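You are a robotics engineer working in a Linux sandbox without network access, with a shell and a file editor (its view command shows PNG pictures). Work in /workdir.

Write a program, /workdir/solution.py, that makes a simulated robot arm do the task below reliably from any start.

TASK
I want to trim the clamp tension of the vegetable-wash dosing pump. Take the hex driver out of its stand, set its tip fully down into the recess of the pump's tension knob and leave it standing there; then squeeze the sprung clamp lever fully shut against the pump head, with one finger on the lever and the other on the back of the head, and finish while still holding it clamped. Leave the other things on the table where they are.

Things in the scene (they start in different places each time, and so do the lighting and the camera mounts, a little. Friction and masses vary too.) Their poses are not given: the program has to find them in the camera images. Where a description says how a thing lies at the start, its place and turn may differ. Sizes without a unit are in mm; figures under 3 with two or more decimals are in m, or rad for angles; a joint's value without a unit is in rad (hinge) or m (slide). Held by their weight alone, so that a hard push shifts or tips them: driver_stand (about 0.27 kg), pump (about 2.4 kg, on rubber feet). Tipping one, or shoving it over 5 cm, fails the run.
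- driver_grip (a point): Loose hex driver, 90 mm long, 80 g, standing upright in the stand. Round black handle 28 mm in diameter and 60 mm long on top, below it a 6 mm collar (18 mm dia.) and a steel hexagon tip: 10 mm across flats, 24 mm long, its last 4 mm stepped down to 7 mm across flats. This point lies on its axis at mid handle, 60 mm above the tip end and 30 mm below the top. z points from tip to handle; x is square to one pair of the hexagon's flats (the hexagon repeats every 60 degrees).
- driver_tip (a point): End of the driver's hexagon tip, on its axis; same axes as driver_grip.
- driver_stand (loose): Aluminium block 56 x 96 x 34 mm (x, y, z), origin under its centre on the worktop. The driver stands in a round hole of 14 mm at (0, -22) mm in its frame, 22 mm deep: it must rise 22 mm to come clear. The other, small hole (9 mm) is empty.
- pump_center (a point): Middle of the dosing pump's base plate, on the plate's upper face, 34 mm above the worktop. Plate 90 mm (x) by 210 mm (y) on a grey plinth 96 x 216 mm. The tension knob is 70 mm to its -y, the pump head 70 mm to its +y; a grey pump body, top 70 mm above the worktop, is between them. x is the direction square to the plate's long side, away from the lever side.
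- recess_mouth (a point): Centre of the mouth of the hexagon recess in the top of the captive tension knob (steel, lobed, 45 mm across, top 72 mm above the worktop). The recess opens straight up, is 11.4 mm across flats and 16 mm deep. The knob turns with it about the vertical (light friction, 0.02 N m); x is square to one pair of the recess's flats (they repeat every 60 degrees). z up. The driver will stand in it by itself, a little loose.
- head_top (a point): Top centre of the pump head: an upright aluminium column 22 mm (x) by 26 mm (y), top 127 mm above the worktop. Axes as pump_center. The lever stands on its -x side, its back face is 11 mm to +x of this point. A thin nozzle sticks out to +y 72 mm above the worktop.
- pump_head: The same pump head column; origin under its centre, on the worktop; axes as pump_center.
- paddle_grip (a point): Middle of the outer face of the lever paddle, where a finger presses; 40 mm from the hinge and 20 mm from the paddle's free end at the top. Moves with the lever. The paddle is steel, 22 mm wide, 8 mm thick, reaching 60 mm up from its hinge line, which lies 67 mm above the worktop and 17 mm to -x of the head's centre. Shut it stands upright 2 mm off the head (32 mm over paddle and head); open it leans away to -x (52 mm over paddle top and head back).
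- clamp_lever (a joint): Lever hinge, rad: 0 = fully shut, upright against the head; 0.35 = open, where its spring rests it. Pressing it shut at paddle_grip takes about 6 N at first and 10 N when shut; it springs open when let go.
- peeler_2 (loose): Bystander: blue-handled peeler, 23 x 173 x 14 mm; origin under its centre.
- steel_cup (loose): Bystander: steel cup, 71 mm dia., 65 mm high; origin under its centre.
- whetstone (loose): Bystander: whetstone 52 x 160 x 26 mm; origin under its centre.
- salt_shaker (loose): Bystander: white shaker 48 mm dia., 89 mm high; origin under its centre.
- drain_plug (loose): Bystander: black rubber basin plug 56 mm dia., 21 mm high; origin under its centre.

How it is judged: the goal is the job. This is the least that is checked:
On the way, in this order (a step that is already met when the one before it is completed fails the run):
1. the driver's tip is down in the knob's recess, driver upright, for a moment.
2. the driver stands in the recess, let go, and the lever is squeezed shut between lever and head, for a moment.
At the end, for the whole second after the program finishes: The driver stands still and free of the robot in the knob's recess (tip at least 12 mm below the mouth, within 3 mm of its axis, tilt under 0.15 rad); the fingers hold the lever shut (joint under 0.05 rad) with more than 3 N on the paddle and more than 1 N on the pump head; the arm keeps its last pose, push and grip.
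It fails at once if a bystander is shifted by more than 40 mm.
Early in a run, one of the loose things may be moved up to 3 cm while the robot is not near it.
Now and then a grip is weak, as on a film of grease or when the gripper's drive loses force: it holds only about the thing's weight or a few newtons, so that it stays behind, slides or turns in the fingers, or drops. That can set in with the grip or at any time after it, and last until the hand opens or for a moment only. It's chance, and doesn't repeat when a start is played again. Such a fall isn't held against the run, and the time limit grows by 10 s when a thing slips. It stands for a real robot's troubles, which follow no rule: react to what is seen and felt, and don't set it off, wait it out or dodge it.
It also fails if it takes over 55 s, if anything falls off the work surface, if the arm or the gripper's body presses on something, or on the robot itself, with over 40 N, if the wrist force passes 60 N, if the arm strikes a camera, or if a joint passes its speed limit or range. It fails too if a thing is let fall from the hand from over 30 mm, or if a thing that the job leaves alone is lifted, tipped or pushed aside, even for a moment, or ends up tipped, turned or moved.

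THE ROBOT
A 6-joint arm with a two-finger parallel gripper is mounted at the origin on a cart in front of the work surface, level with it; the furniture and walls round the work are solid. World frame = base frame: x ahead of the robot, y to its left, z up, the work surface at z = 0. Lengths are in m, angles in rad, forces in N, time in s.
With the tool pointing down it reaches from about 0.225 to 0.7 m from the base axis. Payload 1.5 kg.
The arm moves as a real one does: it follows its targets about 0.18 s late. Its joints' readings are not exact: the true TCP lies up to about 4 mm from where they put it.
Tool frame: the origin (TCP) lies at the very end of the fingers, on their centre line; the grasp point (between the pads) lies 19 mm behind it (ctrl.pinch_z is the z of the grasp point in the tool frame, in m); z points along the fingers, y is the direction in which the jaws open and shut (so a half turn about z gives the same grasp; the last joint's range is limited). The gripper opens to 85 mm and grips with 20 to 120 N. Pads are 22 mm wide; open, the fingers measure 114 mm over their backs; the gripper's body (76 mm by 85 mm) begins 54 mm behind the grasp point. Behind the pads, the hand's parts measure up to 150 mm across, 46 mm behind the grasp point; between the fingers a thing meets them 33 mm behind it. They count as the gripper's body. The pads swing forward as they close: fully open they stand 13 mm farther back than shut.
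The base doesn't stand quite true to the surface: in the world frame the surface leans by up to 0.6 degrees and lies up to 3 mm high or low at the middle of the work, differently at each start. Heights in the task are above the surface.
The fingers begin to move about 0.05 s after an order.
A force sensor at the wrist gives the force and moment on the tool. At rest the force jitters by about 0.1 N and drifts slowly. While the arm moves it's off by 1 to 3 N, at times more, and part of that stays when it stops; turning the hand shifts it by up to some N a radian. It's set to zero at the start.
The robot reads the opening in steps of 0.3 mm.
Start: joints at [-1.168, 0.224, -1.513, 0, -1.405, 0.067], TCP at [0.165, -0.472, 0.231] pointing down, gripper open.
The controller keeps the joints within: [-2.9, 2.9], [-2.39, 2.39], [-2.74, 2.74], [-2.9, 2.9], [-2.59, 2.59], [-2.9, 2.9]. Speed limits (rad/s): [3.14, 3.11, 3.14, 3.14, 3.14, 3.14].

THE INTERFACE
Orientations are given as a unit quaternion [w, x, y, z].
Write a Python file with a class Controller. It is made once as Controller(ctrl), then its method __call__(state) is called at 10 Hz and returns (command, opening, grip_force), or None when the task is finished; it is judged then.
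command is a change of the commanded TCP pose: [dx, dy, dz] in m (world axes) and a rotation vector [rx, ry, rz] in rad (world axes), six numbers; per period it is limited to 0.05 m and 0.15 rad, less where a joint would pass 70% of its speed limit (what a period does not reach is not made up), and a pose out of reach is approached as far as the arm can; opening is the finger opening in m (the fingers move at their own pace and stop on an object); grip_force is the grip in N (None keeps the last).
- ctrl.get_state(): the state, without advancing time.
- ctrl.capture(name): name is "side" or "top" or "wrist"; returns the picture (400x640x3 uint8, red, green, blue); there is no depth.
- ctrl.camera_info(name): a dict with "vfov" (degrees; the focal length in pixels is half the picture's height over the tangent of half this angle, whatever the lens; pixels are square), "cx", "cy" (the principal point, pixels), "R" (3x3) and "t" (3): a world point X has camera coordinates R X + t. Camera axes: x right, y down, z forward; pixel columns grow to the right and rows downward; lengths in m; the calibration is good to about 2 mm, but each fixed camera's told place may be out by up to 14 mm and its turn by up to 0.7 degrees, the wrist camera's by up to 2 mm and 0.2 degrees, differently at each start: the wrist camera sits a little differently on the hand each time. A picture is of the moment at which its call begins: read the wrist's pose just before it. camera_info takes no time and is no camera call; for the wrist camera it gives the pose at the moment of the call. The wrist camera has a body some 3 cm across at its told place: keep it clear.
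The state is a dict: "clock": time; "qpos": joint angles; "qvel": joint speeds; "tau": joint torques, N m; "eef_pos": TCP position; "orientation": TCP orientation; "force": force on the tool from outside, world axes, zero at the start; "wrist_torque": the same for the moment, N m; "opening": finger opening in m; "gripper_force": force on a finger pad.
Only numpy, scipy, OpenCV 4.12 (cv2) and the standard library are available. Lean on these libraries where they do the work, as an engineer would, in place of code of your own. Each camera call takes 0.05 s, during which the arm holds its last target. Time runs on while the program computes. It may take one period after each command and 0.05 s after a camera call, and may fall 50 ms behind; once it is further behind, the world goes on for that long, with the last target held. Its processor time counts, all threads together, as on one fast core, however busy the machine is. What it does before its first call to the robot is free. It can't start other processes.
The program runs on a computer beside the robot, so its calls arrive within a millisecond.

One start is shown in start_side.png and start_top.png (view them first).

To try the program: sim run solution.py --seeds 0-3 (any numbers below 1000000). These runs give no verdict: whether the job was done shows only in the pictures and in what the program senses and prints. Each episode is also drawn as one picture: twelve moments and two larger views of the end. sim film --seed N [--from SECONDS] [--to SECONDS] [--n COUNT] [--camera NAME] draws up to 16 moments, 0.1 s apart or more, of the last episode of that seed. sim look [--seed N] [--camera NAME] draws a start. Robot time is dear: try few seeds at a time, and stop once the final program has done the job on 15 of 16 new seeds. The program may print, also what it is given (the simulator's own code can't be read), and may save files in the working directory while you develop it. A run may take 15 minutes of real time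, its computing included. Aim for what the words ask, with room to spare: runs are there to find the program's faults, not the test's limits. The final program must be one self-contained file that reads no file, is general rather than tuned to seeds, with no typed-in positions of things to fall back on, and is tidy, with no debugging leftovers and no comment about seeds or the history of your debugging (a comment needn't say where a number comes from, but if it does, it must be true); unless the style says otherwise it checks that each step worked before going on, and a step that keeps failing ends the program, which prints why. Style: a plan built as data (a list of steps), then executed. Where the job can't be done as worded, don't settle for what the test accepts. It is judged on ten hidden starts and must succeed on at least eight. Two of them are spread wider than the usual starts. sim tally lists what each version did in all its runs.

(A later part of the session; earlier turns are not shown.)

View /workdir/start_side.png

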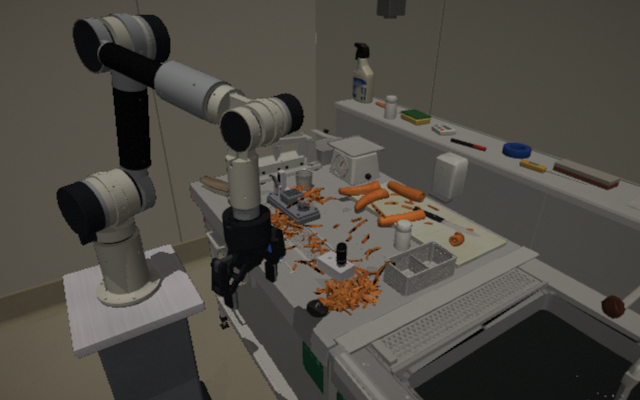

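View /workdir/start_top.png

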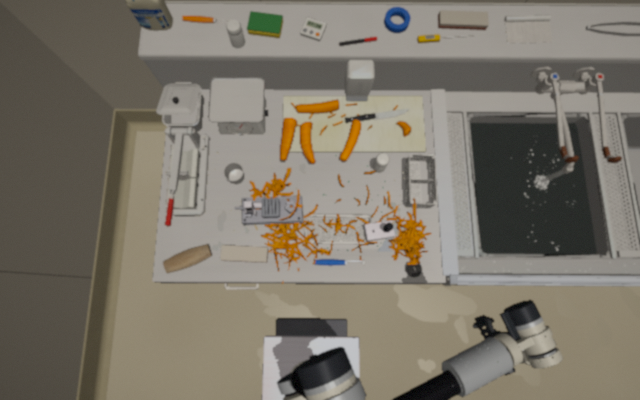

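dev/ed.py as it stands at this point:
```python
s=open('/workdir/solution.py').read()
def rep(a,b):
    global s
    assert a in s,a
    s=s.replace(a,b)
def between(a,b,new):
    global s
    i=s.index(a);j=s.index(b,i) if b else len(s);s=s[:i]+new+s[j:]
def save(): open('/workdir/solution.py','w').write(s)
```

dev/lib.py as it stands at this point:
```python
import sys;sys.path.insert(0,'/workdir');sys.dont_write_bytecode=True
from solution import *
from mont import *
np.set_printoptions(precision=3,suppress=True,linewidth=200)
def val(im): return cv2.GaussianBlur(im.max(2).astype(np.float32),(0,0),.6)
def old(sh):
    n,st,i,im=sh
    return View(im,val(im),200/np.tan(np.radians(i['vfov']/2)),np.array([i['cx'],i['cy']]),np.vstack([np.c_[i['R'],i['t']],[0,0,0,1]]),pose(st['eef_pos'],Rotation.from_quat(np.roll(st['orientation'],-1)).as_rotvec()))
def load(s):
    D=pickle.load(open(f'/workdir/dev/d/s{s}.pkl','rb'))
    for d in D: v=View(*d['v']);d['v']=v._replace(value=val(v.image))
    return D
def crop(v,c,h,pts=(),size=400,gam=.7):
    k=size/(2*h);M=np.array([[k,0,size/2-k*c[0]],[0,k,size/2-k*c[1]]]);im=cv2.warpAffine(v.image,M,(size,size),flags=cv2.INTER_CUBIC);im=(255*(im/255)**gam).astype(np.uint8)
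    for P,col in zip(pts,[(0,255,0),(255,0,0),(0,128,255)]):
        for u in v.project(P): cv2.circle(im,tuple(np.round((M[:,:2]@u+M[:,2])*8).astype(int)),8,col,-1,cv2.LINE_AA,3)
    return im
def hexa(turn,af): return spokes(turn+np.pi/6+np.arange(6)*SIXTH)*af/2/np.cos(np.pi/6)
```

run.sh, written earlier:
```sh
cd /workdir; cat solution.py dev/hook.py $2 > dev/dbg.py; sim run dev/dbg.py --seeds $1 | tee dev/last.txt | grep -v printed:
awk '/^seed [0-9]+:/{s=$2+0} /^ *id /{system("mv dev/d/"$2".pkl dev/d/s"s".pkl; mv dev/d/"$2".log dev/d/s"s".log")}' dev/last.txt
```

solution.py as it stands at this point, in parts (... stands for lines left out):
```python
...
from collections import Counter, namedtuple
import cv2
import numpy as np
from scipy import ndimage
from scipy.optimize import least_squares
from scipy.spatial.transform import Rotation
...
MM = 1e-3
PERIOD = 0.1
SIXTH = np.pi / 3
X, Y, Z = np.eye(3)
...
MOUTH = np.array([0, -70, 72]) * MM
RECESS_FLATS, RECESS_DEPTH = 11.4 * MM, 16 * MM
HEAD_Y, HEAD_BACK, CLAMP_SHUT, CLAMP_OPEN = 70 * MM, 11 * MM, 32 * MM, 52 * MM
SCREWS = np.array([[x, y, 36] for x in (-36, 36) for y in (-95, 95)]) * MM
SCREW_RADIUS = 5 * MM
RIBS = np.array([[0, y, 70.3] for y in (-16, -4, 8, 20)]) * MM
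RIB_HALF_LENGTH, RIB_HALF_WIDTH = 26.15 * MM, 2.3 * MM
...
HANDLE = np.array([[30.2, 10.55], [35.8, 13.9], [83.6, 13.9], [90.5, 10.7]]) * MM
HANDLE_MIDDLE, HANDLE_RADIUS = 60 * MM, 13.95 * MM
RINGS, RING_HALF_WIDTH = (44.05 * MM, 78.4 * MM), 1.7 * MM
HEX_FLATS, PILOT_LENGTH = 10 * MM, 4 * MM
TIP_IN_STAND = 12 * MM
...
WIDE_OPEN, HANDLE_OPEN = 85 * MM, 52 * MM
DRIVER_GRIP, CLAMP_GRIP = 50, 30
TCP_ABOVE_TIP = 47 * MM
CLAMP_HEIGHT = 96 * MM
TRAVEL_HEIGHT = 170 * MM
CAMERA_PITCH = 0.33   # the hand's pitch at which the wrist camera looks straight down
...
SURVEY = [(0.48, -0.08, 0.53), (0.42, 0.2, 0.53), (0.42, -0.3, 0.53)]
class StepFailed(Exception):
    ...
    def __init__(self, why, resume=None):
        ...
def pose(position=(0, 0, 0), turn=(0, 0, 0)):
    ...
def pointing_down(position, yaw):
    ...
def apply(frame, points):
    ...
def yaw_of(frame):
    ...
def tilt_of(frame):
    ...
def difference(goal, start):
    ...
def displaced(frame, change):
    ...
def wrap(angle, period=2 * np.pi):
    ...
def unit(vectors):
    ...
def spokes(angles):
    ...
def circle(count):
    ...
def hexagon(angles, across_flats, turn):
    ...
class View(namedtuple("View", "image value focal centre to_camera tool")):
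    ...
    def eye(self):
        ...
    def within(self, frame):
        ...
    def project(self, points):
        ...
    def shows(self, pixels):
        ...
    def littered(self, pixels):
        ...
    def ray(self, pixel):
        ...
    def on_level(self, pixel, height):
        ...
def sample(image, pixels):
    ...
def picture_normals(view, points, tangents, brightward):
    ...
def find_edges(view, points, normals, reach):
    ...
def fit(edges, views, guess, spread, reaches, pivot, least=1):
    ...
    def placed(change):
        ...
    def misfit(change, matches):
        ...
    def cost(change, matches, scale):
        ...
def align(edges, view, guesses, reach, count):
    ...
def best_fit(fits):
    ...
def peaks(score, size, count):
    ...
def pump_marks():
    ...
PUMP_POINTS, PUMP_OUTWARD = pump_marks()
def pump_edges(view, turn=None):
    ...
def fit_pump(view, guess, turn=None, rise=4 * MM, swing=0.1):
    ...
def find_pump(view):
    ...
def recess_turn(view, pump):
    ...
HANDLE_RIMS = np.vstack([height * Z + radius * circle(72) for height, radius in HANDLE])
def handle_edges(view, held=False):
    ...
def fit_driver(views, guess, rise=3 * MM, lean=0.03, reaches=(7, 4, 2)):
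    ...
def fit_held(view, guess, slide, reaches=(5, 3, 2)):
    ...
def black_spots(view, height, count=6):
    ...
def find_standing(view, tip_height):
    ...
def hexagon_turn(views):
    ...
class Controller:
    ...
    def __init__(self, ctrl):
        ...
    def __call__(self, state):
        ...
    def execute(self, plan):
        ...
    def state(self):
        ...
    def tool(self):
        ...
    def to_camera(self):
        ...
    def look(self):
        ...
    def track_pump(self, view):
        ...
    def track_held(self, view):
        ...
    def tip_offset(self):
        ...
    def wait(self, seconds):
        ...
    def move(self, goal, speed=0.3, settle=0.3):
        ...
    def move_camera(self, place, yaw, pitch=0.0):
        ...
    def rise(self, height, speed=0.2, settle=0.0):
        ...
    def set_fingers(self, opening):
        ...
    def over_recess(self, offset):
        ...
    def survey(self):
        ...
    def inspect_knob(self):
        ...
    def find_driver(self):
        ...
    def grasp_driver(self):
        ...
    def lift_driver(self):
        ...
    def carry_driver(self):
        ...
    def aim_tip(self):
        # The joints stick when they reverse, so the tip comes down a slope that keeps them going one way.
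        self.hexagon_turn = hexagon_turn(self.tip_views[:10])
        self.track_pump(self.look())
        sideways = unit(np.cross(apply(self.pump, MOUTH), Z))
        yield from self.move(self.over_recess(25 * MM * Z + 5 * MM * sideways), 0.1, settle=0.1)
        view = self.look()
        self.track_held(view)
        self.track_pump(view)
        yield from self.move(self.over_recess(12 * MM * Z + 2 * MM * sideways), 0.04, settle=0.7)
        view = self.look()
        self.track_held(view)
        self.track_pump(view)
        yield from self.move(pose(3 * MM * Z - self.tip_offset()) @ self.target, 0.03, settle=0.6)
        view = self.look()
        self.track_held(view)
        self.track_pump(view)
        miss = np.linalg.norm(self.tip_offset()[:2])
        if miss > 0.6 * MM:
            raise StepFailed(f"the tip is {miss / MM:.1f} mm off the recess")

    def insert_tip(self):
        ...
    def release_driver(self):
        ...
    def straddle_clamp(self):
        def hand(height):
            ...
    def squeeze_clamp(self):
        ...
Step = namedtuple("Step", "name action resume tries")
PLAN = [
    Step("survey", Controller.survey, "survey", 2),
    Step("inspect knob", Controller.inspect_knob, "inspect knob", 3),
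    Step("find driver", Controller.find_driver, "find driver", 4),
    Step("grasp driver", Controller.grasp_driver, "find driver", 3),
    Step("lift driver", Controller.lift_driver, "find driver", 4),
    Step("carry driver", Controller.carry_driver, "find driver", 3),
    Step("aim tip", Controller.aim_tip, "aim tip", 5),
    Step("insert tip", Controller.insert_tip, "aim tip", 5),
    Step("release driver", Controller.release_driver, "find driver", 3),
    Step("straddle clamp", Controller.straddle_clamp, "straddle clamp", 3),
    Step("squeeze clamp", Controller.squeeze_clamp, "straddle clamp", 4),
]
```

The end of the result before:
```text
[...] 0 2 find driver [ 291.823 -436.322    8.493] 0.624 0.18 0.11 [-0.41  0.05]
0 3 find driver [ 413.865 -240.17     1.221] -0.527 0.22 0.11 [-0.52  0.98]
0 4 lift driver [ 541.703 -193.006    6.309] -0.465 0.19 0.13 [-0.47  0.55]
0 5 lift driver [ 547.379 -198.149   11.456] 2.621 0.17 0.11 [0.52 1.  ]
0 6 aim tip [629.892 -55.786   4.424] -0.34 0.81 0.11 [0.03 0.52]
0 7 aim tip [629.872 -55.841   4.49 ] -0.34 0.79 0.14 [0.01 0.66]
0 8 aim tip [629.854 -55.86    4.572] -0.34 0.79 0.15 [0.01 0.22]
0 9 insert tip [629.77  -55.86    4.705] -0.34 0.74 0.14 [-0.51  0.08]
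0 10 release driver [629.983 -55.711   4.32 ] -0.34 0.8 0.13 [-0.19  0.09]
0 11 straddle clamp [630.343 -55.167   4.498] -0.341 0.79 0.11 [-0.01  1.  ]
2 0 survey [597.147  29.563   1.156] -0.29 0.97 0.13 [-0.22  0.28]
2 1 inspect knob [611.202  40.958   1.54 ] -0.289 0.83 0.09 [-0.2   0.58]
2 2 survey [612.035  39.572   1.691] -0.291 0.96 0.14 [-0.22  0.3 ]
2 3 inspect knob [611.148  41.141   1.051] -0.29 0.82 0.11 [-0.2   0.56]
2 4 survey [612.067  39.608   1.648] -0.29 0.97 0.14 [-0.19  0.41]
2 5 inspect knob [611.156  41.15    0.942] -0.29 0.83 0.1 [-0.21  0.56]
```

```bash
cd /workdir/dev; python3 - <<'E'
from ed import *
rep('''        self.hexagon_turn = hexagon_turn(self.tip_views[:10])
''','''        if self.tip_offset()[2] < 10 * MM:
            yield from self.rise(self.over_recess(25 * MM * Z)[2, 3], 0.05, settle=0.1)
        self.hexagon_turn = hexagon_turn(self.tip_views[:10])
''')
save()
E
bash run.sh 2-9
```

```text
seed 2: ran (22.99 s, 0.79 s of it while the program computed)
  peaks (forces smoothed over 0.04 s; joint_speed as a share of its limit): {'wrist_N': 5.89, 'joint_speed': 0.46}
    id 738149
      12.5 aim tip [-0.09  0.02  2.84] [ 0.07  0.6  -0.95] turns [-11.78 -26.  ]
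      16.0 insert tip [ -1.23   0.34 -20.08] [-0.15  0.86  1.79] turns [-11.78 -26.  ]
      stands [ -0.85   0.35 -18.8 ] 0.011
    20.4 s: 'straddle clamp' failed: the pump is not recognised
    21.0 s: 'straddle clamp' failed: the pump is not recognised
    21.7 s: 'straddle clamp' failed: the pump is not recognised
    Giving up: 'straddle clamp' failed 3 times.
seed 3: ran (20.62 s, 0.92 s of it while the program computed)
  peaks (forces smoothed over 0.04 s; joint_speed as a share of its limit): {'wrist_N': 1.25, 'joint_speed': 0.32}
    id 185943
    5.4 s: 'find driver' failed: the driver is not where it was seen
    10.1 s: 'find driver' failed: the driver is not where it was seen
    14.7 s: 'find driver' failed: the driver is not where it was seen
    19.3 s: 'find driver' failed: the driver is not where it was seen
    Giving up: 'find driver' failed 4 times.
seed 4: ran (26.65 s, 0.35 s of it while the program computed)
  peaks (forces smoothed over 0.04 s; joint_speed as a share of its limit): {'wrist_N': 14.5, 'joint_speed': 0.47}
    id 322622
      14.5 aim tip [-0.08  0.07  2.58] [ 0.93 -0.76 -0.57] turns [-15.31  -6.  ]
      17.6 insert tip [ -0.13   0.07 -16.59] [-2.22  0.22  6.94] turns [-15.31  -6.  ]
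      stands [ -0.32   0.65 -16.62] 0.007
      clamp 0.03124 33.7 [ 1.11  0.64 11.13] [-5.51 71.66 99.1 ]
    25.4 s: the driver stands in the knob and the lever is held shut.
seed 5: ran (26.62 s, 0.57 s of it while the program computed)
  peaks (forces smoothed over 0.04 s; joint_speed as a share of its limit): {'wrist_N': 13.27, 'joint_speed': 0.48}
    id 178213
      14.4 aim tip [-0.02  0.02  2.92] [-0.68 -0.99 -0.88] turns [-11.57  -2.  ]
      17.5 insert tip [  0.03   0.03 -16.53] [-3.69 -0.72  7.53] turns [-11.57  -2.  ]
      stands [ -0.42   0.12 -16.62] 0.012
      clamp 0.03124 31.4 [-1.25 -2.03 11.3 ] [-5.71 72.18 98.44]
    25.3 s: the driver stands in the knob and the lever is held shut.
seed 6: ran (30.62 s, 0.67 s of it while the program computed)
  peaks (forces smoothed over 0.04 s; joint_speed as a share of its limit): {'wrist_N': 13.56, 'joint_speed': 0.46}
    id 761367
      17.6 aim tip [-0.09  0.01  3.12] [-2.3  -0.96 -0.81] turns [-24.86  10.  ]
      20.7 insert tip [ -0.13   0.03 -16.81] [-4.66 -0.69  6.24] turns [-24.86  10.  ]
      stands [ -0.09   0.02 -16.79] 0.003
      clamp 0.03124 32.4 [-0.56 -1.55 11.13] [-5.95 72.5  98.61]
    29.3 s: the driver stands in the knob and the lever is held shut.
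seed 7: ran (25.67 s, 0.47 s of it while the program computed)
  peaks (forces smoothed over 0.04 s; joint_speed as a share of its limit): {'wrist_N': 15.0, 'joint_speed': 0.48}
    id 075970
      12.7 aim tip [0.   0.07 3.07] [-1.54  0.42 -0.82] turns [ 17.89 -14.  ]
      15.9 insert tip [  0.01  -0.01 -16.86] [-4.54  1.17  7.67] turns [ 17.89 -14.  ]
      stands [ -0.17  -0.06 -16.42] 0.017
      clamp 0.03124 32.6 [-4.2   1.03 13.28] [-6.21 71.71 98.2 ]
    24.4 s: the driver stands in the knob and the lever is held shut.
seed 8: ran (24.67 s, 0.37 s of it while the program computed)
  peaks (forces smoothed over 0.04 s; joint_speed as a share of its limit): {'wrist_N': 13.81, 'joint_speed': 0.48}
    id 805889
      12.5 aim tip [ 0.06 -0.01  2.91] [ 2.79  0.05 -0.5 ] turns [ 5.94 18.  ]
      15.6 insert tip [  0.04  -0.22 -16.3 ] [0.06 1.16 7.52] turns [ 5.94 18.  ]
      stands [ -0.07  -0.25 -16.12] 0.006
      clamp 0.03124 31.8 [-0.11 -4.73 12.05] [-5.34 71.42 98.  ]
    23.4 s: the driver stands in the knob and the lever is held shut.
seed 9: ran (51.94 s, 0.39 s of it while the program computed)
  peaks (forces smoothed over 0.04 s; joint_speed as a share of its limit): {'wrist_N': 6.55, 'joint_speed': 0.49}
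    id 881097
      17.5 aim tip [-0.06  0.12  2.67] [-0.96  1.22 -1.08] turns [ -8.73 -16.  ]
      19.2 insert tip [-0.34  0.41 -5.79] [-2.66 -0.13 -0.62] turns [ -8.73 -16.  ]
    19.2 s: 'insert tip' failed: the tip stopped 5.8 mm below the mouth
      22.6 aim tip [-0.09  1.46  2.78] [-0.82  1.37 -1.06] turns [ -8.73 -16.  ]
    22.6 s: 'aim tip' failed: the tip is 1.5 mm off the recess
      25.8 aim tip [-0.18  0.77  2.85] [-0.94  1.18 -1.06] turns [ -8.73 -16.  ]
    25.8 s: 'aim tip' failed: the tip is 0.8 mm off the recess
      29.0 aim tip [-0.08  0.33  2.84] [-0.94  1.31 -1.19] turns [ -8.73 -16.  ]
      30.7 insert tip [-1.01  0.15 -6.77] [-1.5   0.27 -0.72] turns [ -8.73 -16.  ]
    30.7 s: 'insert tip' failed: the tip stopped 6.8 mm below the mouth
      34.1 aim tip [-0.14  1.05  2.89] [-1.1   1.24 -0.94] turns [ -8.73 -16.  ]
    34.1 s: 'aim tip' failed: the tip is 1.1 mm off the recess
      37.3 aim tip [-0.09  0.46  2.83] [-1.    1.38 -1.03] turns [ -8.73 -16.  ]
      39.0 insert tip [-0.14  0.81 -5.28] [-2.14  0.69  4.62] turns [ -8.73 -16.  ]
    39.0 s: 'insert tip' failed: the tip stopped 5.3 mm below the mouth
      42.4 aim tip [-0.06  1.1   2.94] [-0.98  1.3  -1.05] turns [ -8.73 -16.  ]
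    42.4 s: 'aim tip' failed: the tip is 1.1 mm off the recess
      45.6 aim tip [-0.02  0.52  2.82] [-1.02  1.28 -1.  ] turns [ -8.73 -16.  ]
      47.2 insert tip [ 0.07  0.63 -5.22] [-1.87  0.95  5.4 ] turns [ -8.73 -16.  ]
    47.2 s: 'insert tip' failed: the tip stopped 5.2 mm below the mouth
      50.6 aim tip [-0.18  1.47  2.83] [-1.11  1.38 -1.03] turns [ -8.73 -16.  ]
    50.6 s: 'aim tip' failed: the tip is 1.5 mm off the recess
    Giving up: 'aim tip' failed 5 times.
seed 2 drawn, picture: /workdir/pics/film_18_2.png
seed 3 drawn, picture: /workdir/pics/film_18_3.png
seed 4 drawn, picture: /workdir/pics/film_18_4.png
seed 5 drawn, picture: /workdir/pics/film_18_5.png
seed 6 drawn, picture: /workdir/pics/film_18_6.png
seed 7 drawn, picture: /workdir/pics/film_18_7.png
seed 8 drawn, picture: /workdir/pics/film_18_8.png
seed 9 drawn, picture: /workdir/pics/film_18_9.png
8 run
```

```bash
cd /workdir/dev; for s in 2 3 6 9; do echo "#### $s"; grep -v '^  \.' d/s$s.log | head -48; done; sed -n '/== insert/,/== aim/p' d/s9.log | head -22; python3 -c "
from lib import *
def last(s,step,first=False):
    L=[d for d in load(s) if d['step']==step];return L[0 if first else -1]
o=[]
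for d in [last(2,'aim tip'),last(2,'straddle clamp'),last(3,'find driver'),last(9,'aim tip'),last(9,'survey',1),last(6,'survey',1)]:
    im=d['v'].image.copy()
    for n,r in d['res'][:2]:
        if n=='fit_pump':
            l=d['v'].within(r[0])
            for u in l.project(pump_edges(l)[0]): im[int(round(u[1])),int(round(u[0]))]=(0,255,0)
    o.append(cv2.resize(im,None,fx=1.25,fy=1.25))
mont(o,'../m1.png')"
```

View /workdir/m1.png

```text
#### 2
0.00 == survey
     find_pump v0 [597.15  29.56   1.16] z[-0. -0.  1.] yaw -0.290 ag 0.97 (0.16s)
     find_standing v0 [ 553.67 -197.6    11.34] z[-0.  0.  1.] yaw 0.000 ag 0.98 (0.06s)
2.34 == inspect knob
     find_pump v1 [611.2   41.     1.43] z[-0. -0.  1.] yaw -0.289 ag 0.83 (0.10s)
     recess_turn v1 [-0.21  0.53] (0.00s)
3.78 == find driver
     find_standing v2 [ 553.65 -197.23   11.03] z[-0.  0.  1.] yaw 0.000 ag 1.00 (0.07s)
     fit_driver v3 [ 553.34 -195.96   12.07] z[-0.   -0.01  1.  ] yaw 0.000 ag 0.82 (0.01s)
6.24 == grasp driver
7.64 == lift driver
     fit_held v4 [ 1.8   1.39 51.26] z[-0.04 -0.   -1.  ] yaw 0.001 ag 0.95 (0.01s)
     fit_held v5 [ 1.74  1.39 51.61] z[-0.04 -0.   -1.  ] yaw 0.001 ag 0.95 (0.01s)
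8.84 == carry driver
     hexagon_turn v5 -0.454 (0.02s)
     fit_held v6 [ 1.79  0.08 51.7 ] z[-0.04 -0.   -1.  ] yaw 0.001 ag 0.95 (0.01s)
     fit_held v7 [ 1.76  0.13 51.7 ] z[-0.04 -0.   -1.  ] yaw 0.001 ag 0.95 (0.01s)
     fit_held v8 [ 1.8   0.15 51.67] z[-0.04 -0.   -1.  ] yaw 0.001 ag 0.95 (0.01s)
9.99 == aim tip
     hexagon_turn v8 -0.454 (0.04s)
     fit_pump v9 [610.73  42.4    1.08] z[0. 0. 1.] yaw -0.287 ag 0.65 (0.01s)
     fit_held v10 [ 1.83  0.18 51.53] z[-0.04 -0.   -1.  ] yaw 0.001 ag 0.95 (0.00s)
     fit_pump v10 [610.97  42.32   0.89] z[-0.  0.  1.] yaw -0.288 ag 0.64 (0.01s)
     fit_held v11 [ 1.81  0.23 51.81] z[-0.04 -0.   -1.  ] yaw 0.001 ag 0.95 (0.01s)
     fit_pump v11 [610.96  42.44   1.14] z[-0.  0.  1.] yaw -0.292 ag 0.64 (0.00s)
     fit_held v12 [ 1.81  0.19 51.74] z[-0.04 -0.   -1.  ] yaw 0.001 ag 0.96 (0.01s)
     fit_pump v12 [610.82  42.51   1.3 ] z[-0. -0.  1.] yaw -0.290 ag 0.64 (0.01s)
12.49 == insert tip
     fit_held v13 [ 0.68  0.19 51.55] z[-0.05 -0.   -1.  ] yaw 0.001 ag 0.89 (0.01s)
16.04 == release driver
     fit_pump v14 [610.95  42.36   1.31] z[ 0. -0.  1.] yaw -0.287 ag 0.55 (0.01s)
     find_pump v14 [610.9   42.42   0.93] z[ 0. -0.  1.] yaw -0.287 ag 0.64 (0.13s)
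     fit_driver v14 [590.2  -24.42  54.08] z[-0.01 -0.    1.  ] yaw -0.040 ag 0.88 (0.01s)
17.73 == straddle clamp
     fit_pump v15 [610.93  44.3    0.82] z[0. 0. 1.] yaw -0.290 ag 0.41 (0.01s)
     find_pump v15 [612.11  48.14   0.57] z[-0.  0.  1.] yaw 2.849 ag 0.42 (0.11s)
FAILED the pump is not recognised
20.38 == straddle clamp
     fit_pump v16 [611.02  44.36   0.89] z[-0.  0.  1.] yaw -0.289 ag 0.42 (0.01s)
     find_pump v16 [612.19  48.19   0.74] z[-0.  0.  1.] yaw 2.852 ag 0.42 (0.11s)
FAILED the pump is not recognised
21.04 == straddle clamp
     fit_pump v17 [611.01  44.3    0.69] z[0. 0. 1.] yaw -0.289 ag 0.41 (0.01s)
     find_pump v17 [612.22  48.18   0.21] z[-0. -0.  1.] yaw 2.850 ag 0.41 (0.11s)
FAILED the pump is not recognised
#### 3
0.00 == survey
     find_pump v0 [532.11  59.07   0.86] z[-0. -0.  1.] yaw 0.056 ag 0.94 (0.17s)
     find_standing v0 [ 531.37 -321.83   11.6 ] z[-0.01  0.    1.  ] yaw 0.000 ag 0.98 (0.05s)
2.36 == inspect knob
     find_pump v1 [552.42  51.56   0.97] z[-0.   -0.01  1.  ] yaw 0.056 ag 0.86 (0.12s)
     recess_turn v1 [-0.22  0.58] (0.00s)
3.82 == find driver
     find_standing v2 [ 530.94 -318.32   13.41] z[-0.01  0.02  1.  ] yaw 0.000 ag 0.17 (0.07s)
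FAILED the driver is not where it was seen
5.43 == survey
     find_standing v3 [ 531.29 -322.04   11.47] z[-0.01  0.01  1.  ] yaw 0.000 ag 0.98 (0.05s)
6.98 == inspect knob
     find_pump v4 [552.36  51.53   0.93] z[-0. -0.  1.] yaw 0.057 ag 0.80 (0.10s)
     recess_turn v4 [-0.19  0.49] (0.00s)
8.48 == find driver
     find_standing v5 [ 531.4  -321.16   13.89] z[-0.03  0.01  1.  ] yaw 0.000 ag 0.17 (0.06s)
FAILED the driver is not where it was seen
10.09 == survey
     find_standing v6 [ 531.23 -321.99   11.45] z[-0.01  0.    1.  ] yaw 0.000 ag 1.00 (0.05s)
11.64 == inspect knob
     find_pump v7 [552.4   51.49   1.01] z[-0. -0.  1.] yaw 0.058 ag 0.84 (0.09s)
     recess_turn v7 [-0.19  0.49] (0.00s)
13.07 == find driver
     find_standing v8 [ 529.67 -323.85   13.71] z[-0.01  0.03  1.  ] yaw 0.000 ag 0.33 (0.06s)
FAILED the driver is not where it was seen
14.68 == survey
     find_standing v9 [ 531.22 -322.07   11.46] z[-0.01  0.01  1.  ] yaw 0.000 ag 1.00 (0.06s)
16.28 == inspect knob
     find_pump v10 [552.39  51.54   0.98] z[-0.   -0.01  1.  ] yaw 0.058 ag 0.83 (0.09s)
     recess_turn v10 [-0.19  0.5 ] (0.00s)
17.72 == find driver
     find_standing v11 [ 530.6  -321.04   13.75] z[-0.02  0.01  1.  ] yaw 0.000 ag 0.25 (0.06s)
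FAILED the driver is not where it was seen
#### 6
0.00 == survey
     find_pump v0 [603.71  23.59   5.46] z[-0. -0.  1.] yaw -0.092 ag 0.94 (0.16s)
     find_standing v0 [ 471.48 -260.42   11.93] z[ 0. -0.  1.] yaw 0.000 ag 1.00 (0.05s)
2.34 == inspect knob
     find_pump v1 [603.    24.18   5.67] z[ 0. -0.  1.] yaw -0.090 ag 0.88 (0.10s)
     recess_turn v1 [-0.43  0.6 ] (0.00s)
3.78 == find driver
     find_standing v2 [ 471.97 -259.83   16.19] z[0.   0.01 1.  ] yaw -0.000 ag 1.00 (0.06s)
     fit_driver v3 [ 471.67 -258.6    17.92] z[ 0.01 -0.01  1.  ] yaw -0.000 ag 0.84 (0.01s)
6.43 == grasp driver
7.83 == lift driver
     fit_held v4 [-0.54  0.7  49.04] z[-0.    0.01 -1.  ] yaw 0.001 ag 0.95 (0.01s)
     fit_held v5 [-0.68  0.42 49.32] z[-0.    0.02 -1.  ] yaw 0.001 ag 0.99 (0.01s)
9.03 == carry driver
     hexagon_turn v5 0.175 (0.02s)
     fit_held v6 [-0.68 -0.96 49.39] z[-0.    0.02 -1.  ] yaw 0.001 ag 0.96 (0.00s)
     fit_held v7 [-0.73 -1.   49.47] z[-0.    0.02 -1.  ] yaw 0.001 ag 1.00 (0.01s)
     fit_held v8 [-0.62 -1.1  49.3 ] z[-0.    0.02 -1.  ] yaw 0.001 ag 1.00 (0.00s)
     fit_held v9 [-0.64 -1.07 49.35] z[-0.    0.02 -1.  ] yaw 0.001 ag 0.96 (0.00s)
10.63 == aim tip
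     hexagon_turn v9 0.175 (0.05s)
     fit_pump v10 [604.93  24.86   5.14] z[-0.  0.  1.] yaw -0.090 ag 0.26 (0.01s)
     find_pump v10 [627.47  26.91   4.62] z[0. 0. 1.] yaw 3.051 ag 0.58 (0.13s)
     fit_held v11 [-1.12 -0.83 49.58] z[ 0.    0.02 -1.  ] yaw 0.001 ag 0.98 (0.01s)
     fit_pump v11 [628.95  28.66   4.75] z[-0.  0.  1.] yaw 3.048 ag 0.28 (0.01s)
     find_pump v11 [629.42  36.82   5.1 ] z[0. 0. 1.] yaw -0.099 ag 0.80 (0.11s)
     fit_held v12 [-0.67 -0.98 49.36] z[-0.    0.02 -1.  ] yaw 0.001 ag 0.98 (0.01s)
     fit_pump v12 [630.49  38.28   5.21] z[ 0. -0.  1.] yaw -0.103 ag 0.74 (0.01s)
     fit_held v13 [-0.68 -1.05 49.37] z[-0.    0.02 -1.  ] yaw 0.001 ag 0.98 (0.00s)
     fit_pump v13 [630.62  38.34   5.32] z[ 0. -0.  1.] yaw -0.102 ag 0.73 (0.01s)
17.57 == insert tip
     fit_held v14 [-0.99 -1.04 49.41] z[ 0.    0.02 -1.  ] yaw 0.001 ag 0.99 (0.01s)
20.73 == release driver
     fit_pump v15 [630.59  38.25   4.94] z[0. 0. 1.] yaw -0.101 ag 0.61 (0.01s)
     fit_driver v15 [623.57 -31.35  60.18] z[-0. -0.  1.] yaw 0.340 ag 0.89 (0.01s)
22.27 == straddle clamp
     fit_pump v16 [629.53  38.49   4.91] z[0. 0. 1.] yaw -0.101 ag 0.59 (0.01s)
     find_pump v16 [629.94  42.47   4.78] z[0. 0. 1.] yaw 3.041 ag 0.59 (0.10s)
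26.72 == squeeze clamp
#### 9
0.00 == survey
     find_pump v0 [551.46 117.19   1.88] z[-0.  0.  1.] yaw 0.192 ag 1.00 (0.17s)
     find_standing v0 [ 603.44 -328.58   12.14] z[-0.    0.01  1.  ] yaw 0.000 ag 0.31 (0.06s)
     find_standing v1 [542.67 192.62  11.83] z[-0.01  0.03  1.  ] yaw 0.000 ag 0.58 (0.05s)
     find_standing v2 [ 465.96 -194.47   12.71] z[0.   0.01 1.  ] yaw -0.000 ag 1.00 (0.05s)
5.94 == inspect knob
     find_pump v3 [568.41 126.67   1.98] z[-0.  0.  1.] yaw 0.192 ag 0.93 (0.11s)
     recess_turn v3 [-0.15  0.47] (0.00s)
8.03 == find driver
     find_standing v4 [ 465.39 -193.47   13.81] z[-0.    0.01  1.  ] yaw 0.000 ag 1.00 (0.05s)
     fit_driver v5 [ 465.29 -192.77   15.2 ] z[-0.  0.  1.] yaw -0.000 ag 0.81 (0.01s)
10.63 == grasp driver
12.03 == lift driver
     fit_held v6 [ 1.5   1.79 50.71] z[-0.03 -0.   -1.  ] yaw 0.000 ag 0.95 (0.01s)
     fit_held v7 [ 1.37  1.82 51.19] z[-0.04 -0.   -1.  ] yaw 0.000 ag 0.96 (0.00s)
13.23 == carry driver
     hexagon_turn v7 -0.279 (0.02s)
     fit_held v8 [ 1.32  0.15 51.29] z[-0.04 -0.   -1.  ] yaw 0.000 ag 0.95 (0.01s)
     fit_held v9 [ 1.31  0.11 51.43] z[-0.04 -0.   -1.  ] yaw 0.000 ag 0.96 (0.01s)
     fit_held v10 [ 1.35  0.1  51.12] z[-0.04 -0.   -1.  ] yaw 0.000 ag 0.96 (0.01s)
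     fit_held v11 [ 1.31  0.15 51.05] z[-0.03 -0.   -1.  ] yaw 0.000 ag 0.96 (0.00s)
     fit_held v12 [ 1.28  0.19 51.06] z[-0.03 -0.   -1.  ] yaw 0.000 ag 0.96 (0.01s)
14.98 == aim tip
     hexagon_turn v12 -0.279 (0.06s)
     fit_pump v13 [568.63 128.53   0.88] z[0. 0. 1.] yaw 0.192 ag 0.79 (0.01s)
     fit_held v14 [ 1.34  0.25 51.02] z[-0.03 -0.   -1.  ] yaw 0.000 ag 0.95 (0.01s)
     fit_pump v14 [568.52 128.54   0.69] z[0. 0. 1.] yaw 0.192 ag 0.80 (0.00s)
     fit_held v15 [ 1.3   0.26 51.15] z[-0.03 -0.   -1.  ] yaw 0.000 ag 0.93 (0.01s)
     fit_pump v15 [568.48 128.59   0.66] z[0. 0. 1.] yaw 0.192 ag 0.76 (0.01s)
     fit_held v16 [ 1.32  0.17 51.23] z[-0.04 -0.   -1.  ] yaw 0.000 ag 0.98 (0.01s)
     fit_pump v16 [568.4  128.58   0.79] z[0. 0. 1.] yaw 0.192 ag 0.76 (0.01s)
17.54 == insert tip
     fit_held v17 [ 1.18  0.07 51.3 ] z[-0.03 -0.   -1.  ] yaw 0.000 ag 0.94 (0.01s)
FAILED the tip stopped 5.8 mm below the mouth
19.19 == aim tip
     hexagon_turn v17 -0.279 (0.08s)
     fit_pump v18 [568.41 128.58   0.85] z[0. 0. 1.] yaw 0.191 ag 0.81 (0.01s)
     fit_held v19 [ 1.29  0.18 51.23] z[-0.04 -0.   -1.  ] yaw 0.000 ag 0.93 (0.01s)
     fit_pump v19 [568.52 128.58   0.71] z[0. 0. 1.] yaw 0.191 ag 0.81 (0.01s)
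     fit_held v20 [ 1.27  0.27 51.14] z[-0.03 -0.   -1.  ] yaw 0.000 ag 0.90 (0.01s)
     fit_pump v20 [568.42 128.6    0.71] z[ 0. -0.  1.] yaw 0.192 ag 0.76 (0.01s)
     fit_held v21 [ 1.35  0.17 51.19] z[-0.04 -0.   -1.  ] yaw 0.000 ag 0.96 (0.01s)
     fit_pump v21 [568.4  128.63   0.75] z[ 0. -0.  1.] yaw 0.192 ag 0.76 (0.00s)
FAILED the tip is 1.5 mm off the recess
22.59 == aim tip
     hexagon_turn v21 -0.279 (0.09s)
     fit_pump v22 [568.48 128.56   0.96] z[0. 0. 1.] yaw 0.192 ag 0.84 (0.01s)
     fit_held v23 [ 1.32  0.21 51.18] z[-0.04 -0.   -1.  ] yaw 0.000 ag 0.96 (0.01s)
17.54 == insert tip
  . 17.64 p[582.15  60.33 126.64] e[ 0.08 -0.16  1.13] F[-0.76  1.31 -0.93] M[ 0.01 -0.03 -0.02] o26.7 g49.2
  . 17.74 p[582.14  60.4  126.33] e[ 0.07 -0.09  1.42] F[-0.91  1.23 -0.91] M[-0.   -0.04 -0.01] o26.7 g49.2
  . 17.84 p[582.12  60.39 125.82] e[ 0.04 -0.09  1.5 ] F[-0.91  1.36 -1.08] M[ 0.01 -0.03 -0.01] o26.7 g49.2
  . 17.94 p[582.11  60.39 125.24] e[ 0.03 -0.1   1.52] F[-0.97  1.29 -0.8 ] M[-0.   -0.05 -0.02] o26.7 g49.2
  . 18.04 p[582.1   60.4  124.65] e[ 0.03 -0.09  1.54] F[-0.81  1.16 -0.96] M[-0.   -0.04 -0.01] o26.7 g49.2
  . 18.14 p[582.11  60.39 124.07] e[ 0.03 -0.09  1.55] F[-1.42  1.24 -1.06] M[ 0.   -0.04 -0.01] o26.7 g49.2
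  . 18.24 p[582.11  60.4  123.47] e[ 0.04 -0.09  1.56] F[-0.98  1.3  -0.68] M[ 0.   -0.04 -0.02] o26.7 g49.2
  . 18.34 p[582.11  60.39 122.88] e[ 0.03 -0.09  1.56] F[-1.16  1.17 -0.75] M[ 0.   -0.03 -0.02] o26.7 g49.2
  . 18.44 p[582.11  60.39 122.27] e[ 0.03 -0.09  1.56] F[-1.02  1.   -0.87] M[ 0.01 -0.05 -0.01] o26.7 g49.2
  . 18.54 p[582.11  60.39 121.68] e[ 0.04 -0.09  1.56] F[-1.17  1.35 -1.02] M[ 0.01 -0.03 -0.01] o26.7 g49.2
  . 18.64 p[582.11  60.39 121.08] e[ 0.03 -0.09  1.56] F[-1.17  1.21 -1.06] M[-0.01 -0.04 -0.03] o26.7 g49.2
  . 18.74 p[582.11  60.4  120.48] e[ 0.04 -0.09  1.56] F[-0.74  1.28 -0.9 ] M[ 0.01 -0.04 -0.01] o26.7 g49.2
  . 18.84 p[582.11  60.39 119.88] e[ 0.04 -0.09  1.57] F[-1.03  1.73 -0.78] M[ 0.01 -0.03 -0.03] o26.7 g49.2
  . 18.94 p[582.14  60.4  119.36] e[ 0.07 -0.09  1.64] F[-1.05  1.84  0.64] M[ 0.01  0.01 -0.01] o26.7 g49.2
  . 19.04 p[582.25  60.4  119.07] e[ 0.17 -0.08  1.95] F[-1.4   1.15  2.35] M[-0.02  0.1  -0.04] o26.7 g49.3
  . 19.14 p[582.26  60.42 118.71] e[ 0.18 -0.06  1.6 ] F[-2.26  1.08  3.35] M[ 0.04  0.23 -0.02] o26.7 g49.6
     fit_held v17 [ 1.18  0.07 51.3 ] z[-0.03 -0.   -1.  ] yaw 0.000 ag 0.94 (0.01s)
FAILED the tip stopped 5.8 mm below the mouth
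19.19 == aim tip
28.99 == insert tip
  . 29.09 p[582.19  60.39 126.83] e[ 0.13 -0.4   1.17] F[-0.86  1.4  -1.11] M[ 0.01 -0.05 -0.01] o26.7 g49.3
```

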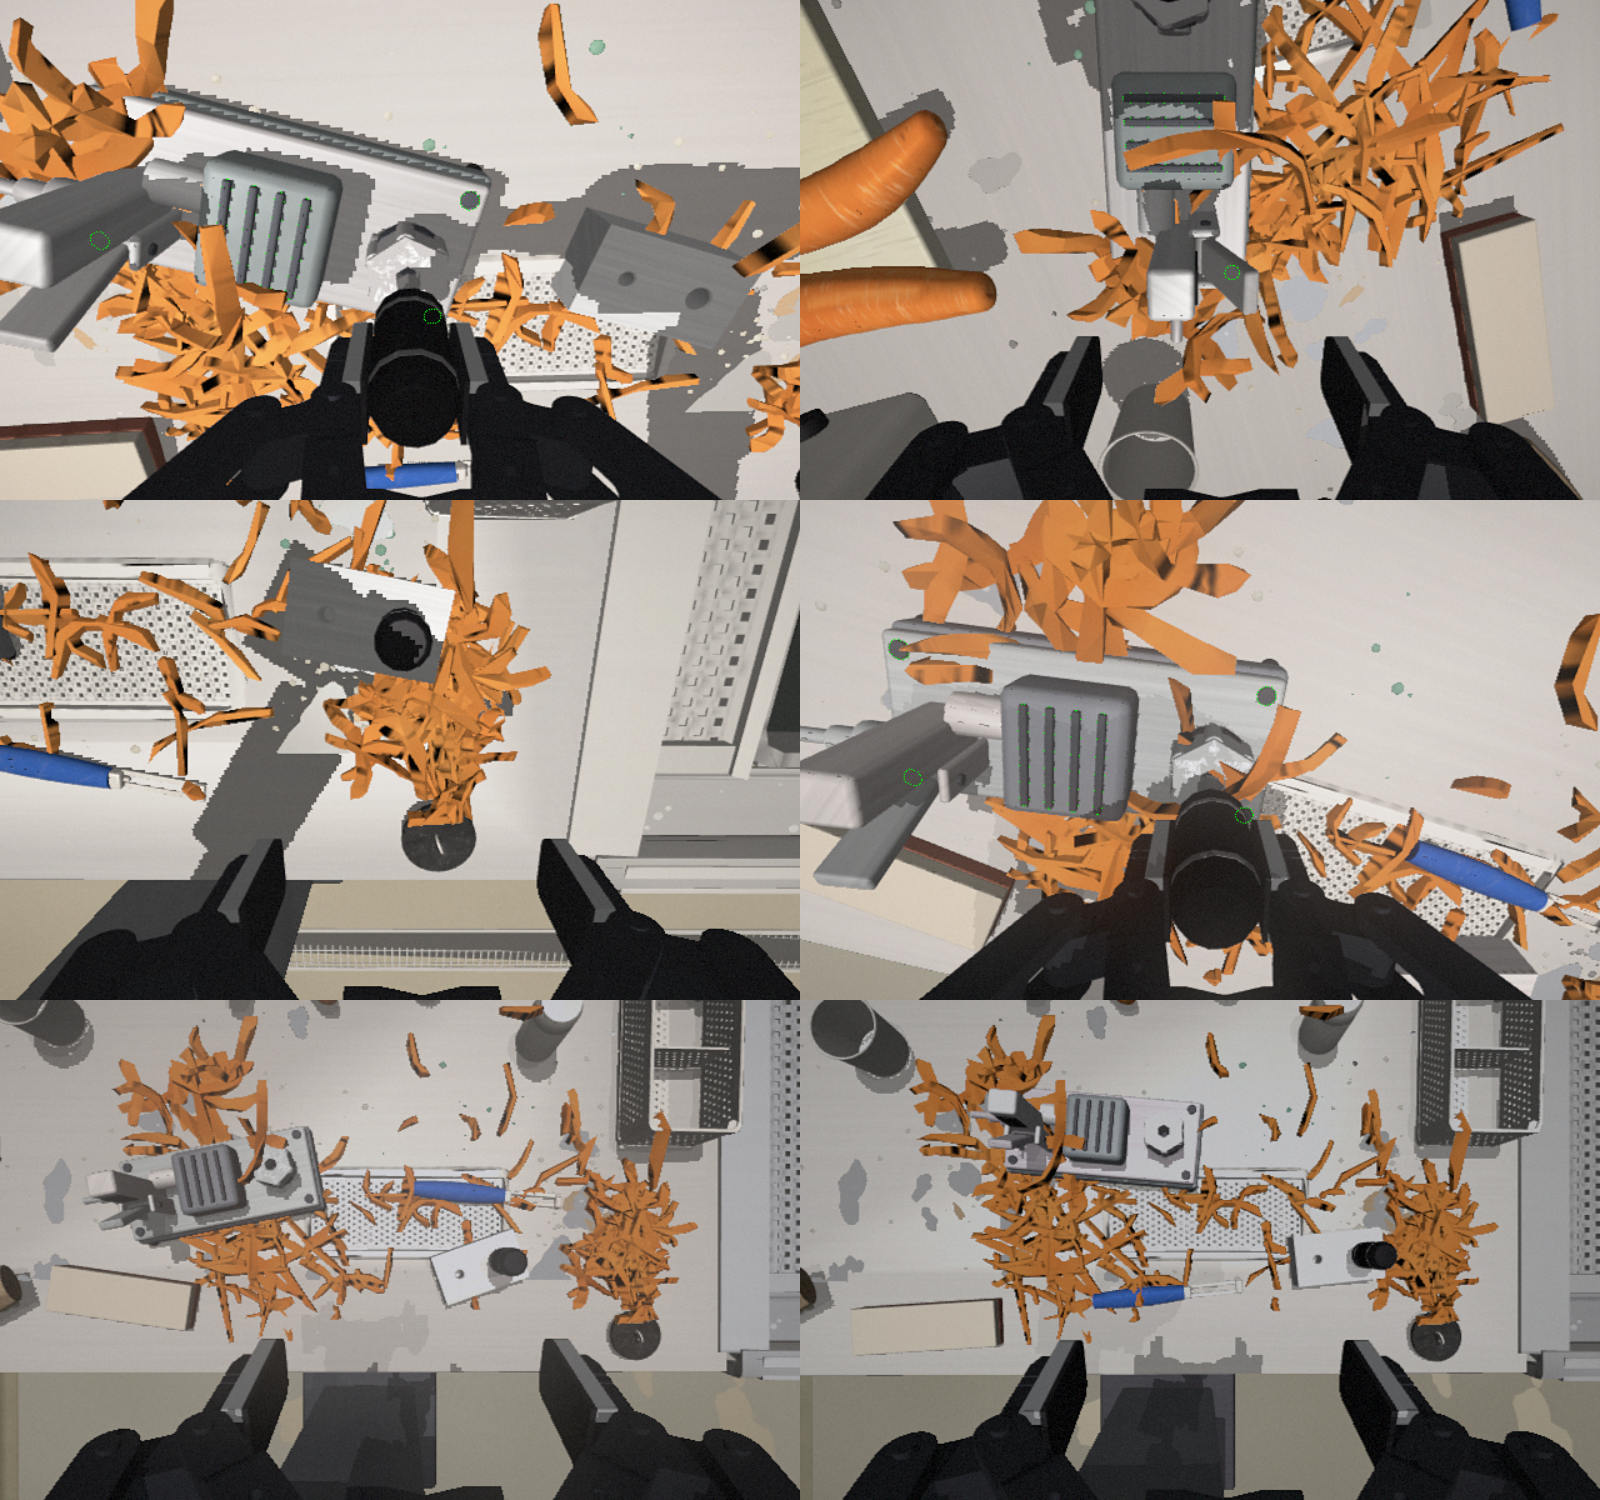

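```bash
cd /workdir/dev; cat > t5.py <<'E'
from lib import *
o=[]
for s in (0,1,2,4,5,6,7,8,9):
    D=load(s);R=lambda n,st:[(d,r) for d in D if d['step']==st for m,r in d['res'] if m==n]
    drv=R('fit_driver','find driver')[-1][1][0];top=R('find_standing','find driver')[-1][1][0]
    L=open(f'd/s{s}.log').read().split('\n');i=[k for k,l in enumerate(L) if '== lift' in l][0];tz=float(L[i-1].split('p[')[1].split(']')[0].split()[2])
    d,(h,_)=R('fit_held','insert tip')[0];pump=[r for dd,r in R('fit_pump','aim tip') if dd['t']<d['t']][-1][0];p0=R('find_pump','inspect knob')[-1][1][0]
    true=(d['v'].tool[2,3]-pump[2,3])*1e3-(68 if s==9 else 56)
    print(s,'touch %.2f pregrasp %.2f above %.2f inhand %.2f tilt %.3f pre-tilt %.3f pumpz %.2f/%.2f f %.1f'%(true,tz-drv[2,3]*1e3,tz-top[2,3]*1e3,h[2,3]*1e3,h[0,2],drv[0,2],pump[2,3]*1e3,p0[2,3]*1e3,d['v'].focal),np.linalg.inv(d['v'].to_camera@d['v'].tool)[:3,3]*1e3)
    d,(h,_)=R('fit_held','carry driver')[1];v=d['v'].within(d['v'].tool@h)
    o.append(crop(v,v.project(.055*Z),75,[handle_edges(v,True)[0],circle(24)*.0053+.004*Z],size=520))
mont(o[2:5]+o[6:],'../m1.png',3)
E
python3 t5.py
```

View /workdir/m1.png

```text
0 touch 49.01 pregrasp 47.97 above 47.98 inhand 48.46 tilt 0.001 pre-tilt -0.001 pumpz 4.70/5.34 f 357.1 [  85.011   -5.176 -142.893]
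Traceback (most recent call last):
  File "/workdir/dev/t5.py", line 10, in <module>
    d,(h,_)=R('fit_held','carry driver')[1];v=d['v'].within(d['v'].tool@h)
            ~~~~~~~~~~~~~~~~~~~~~~~~~~~~^^^
IndexError: list index out of range
```

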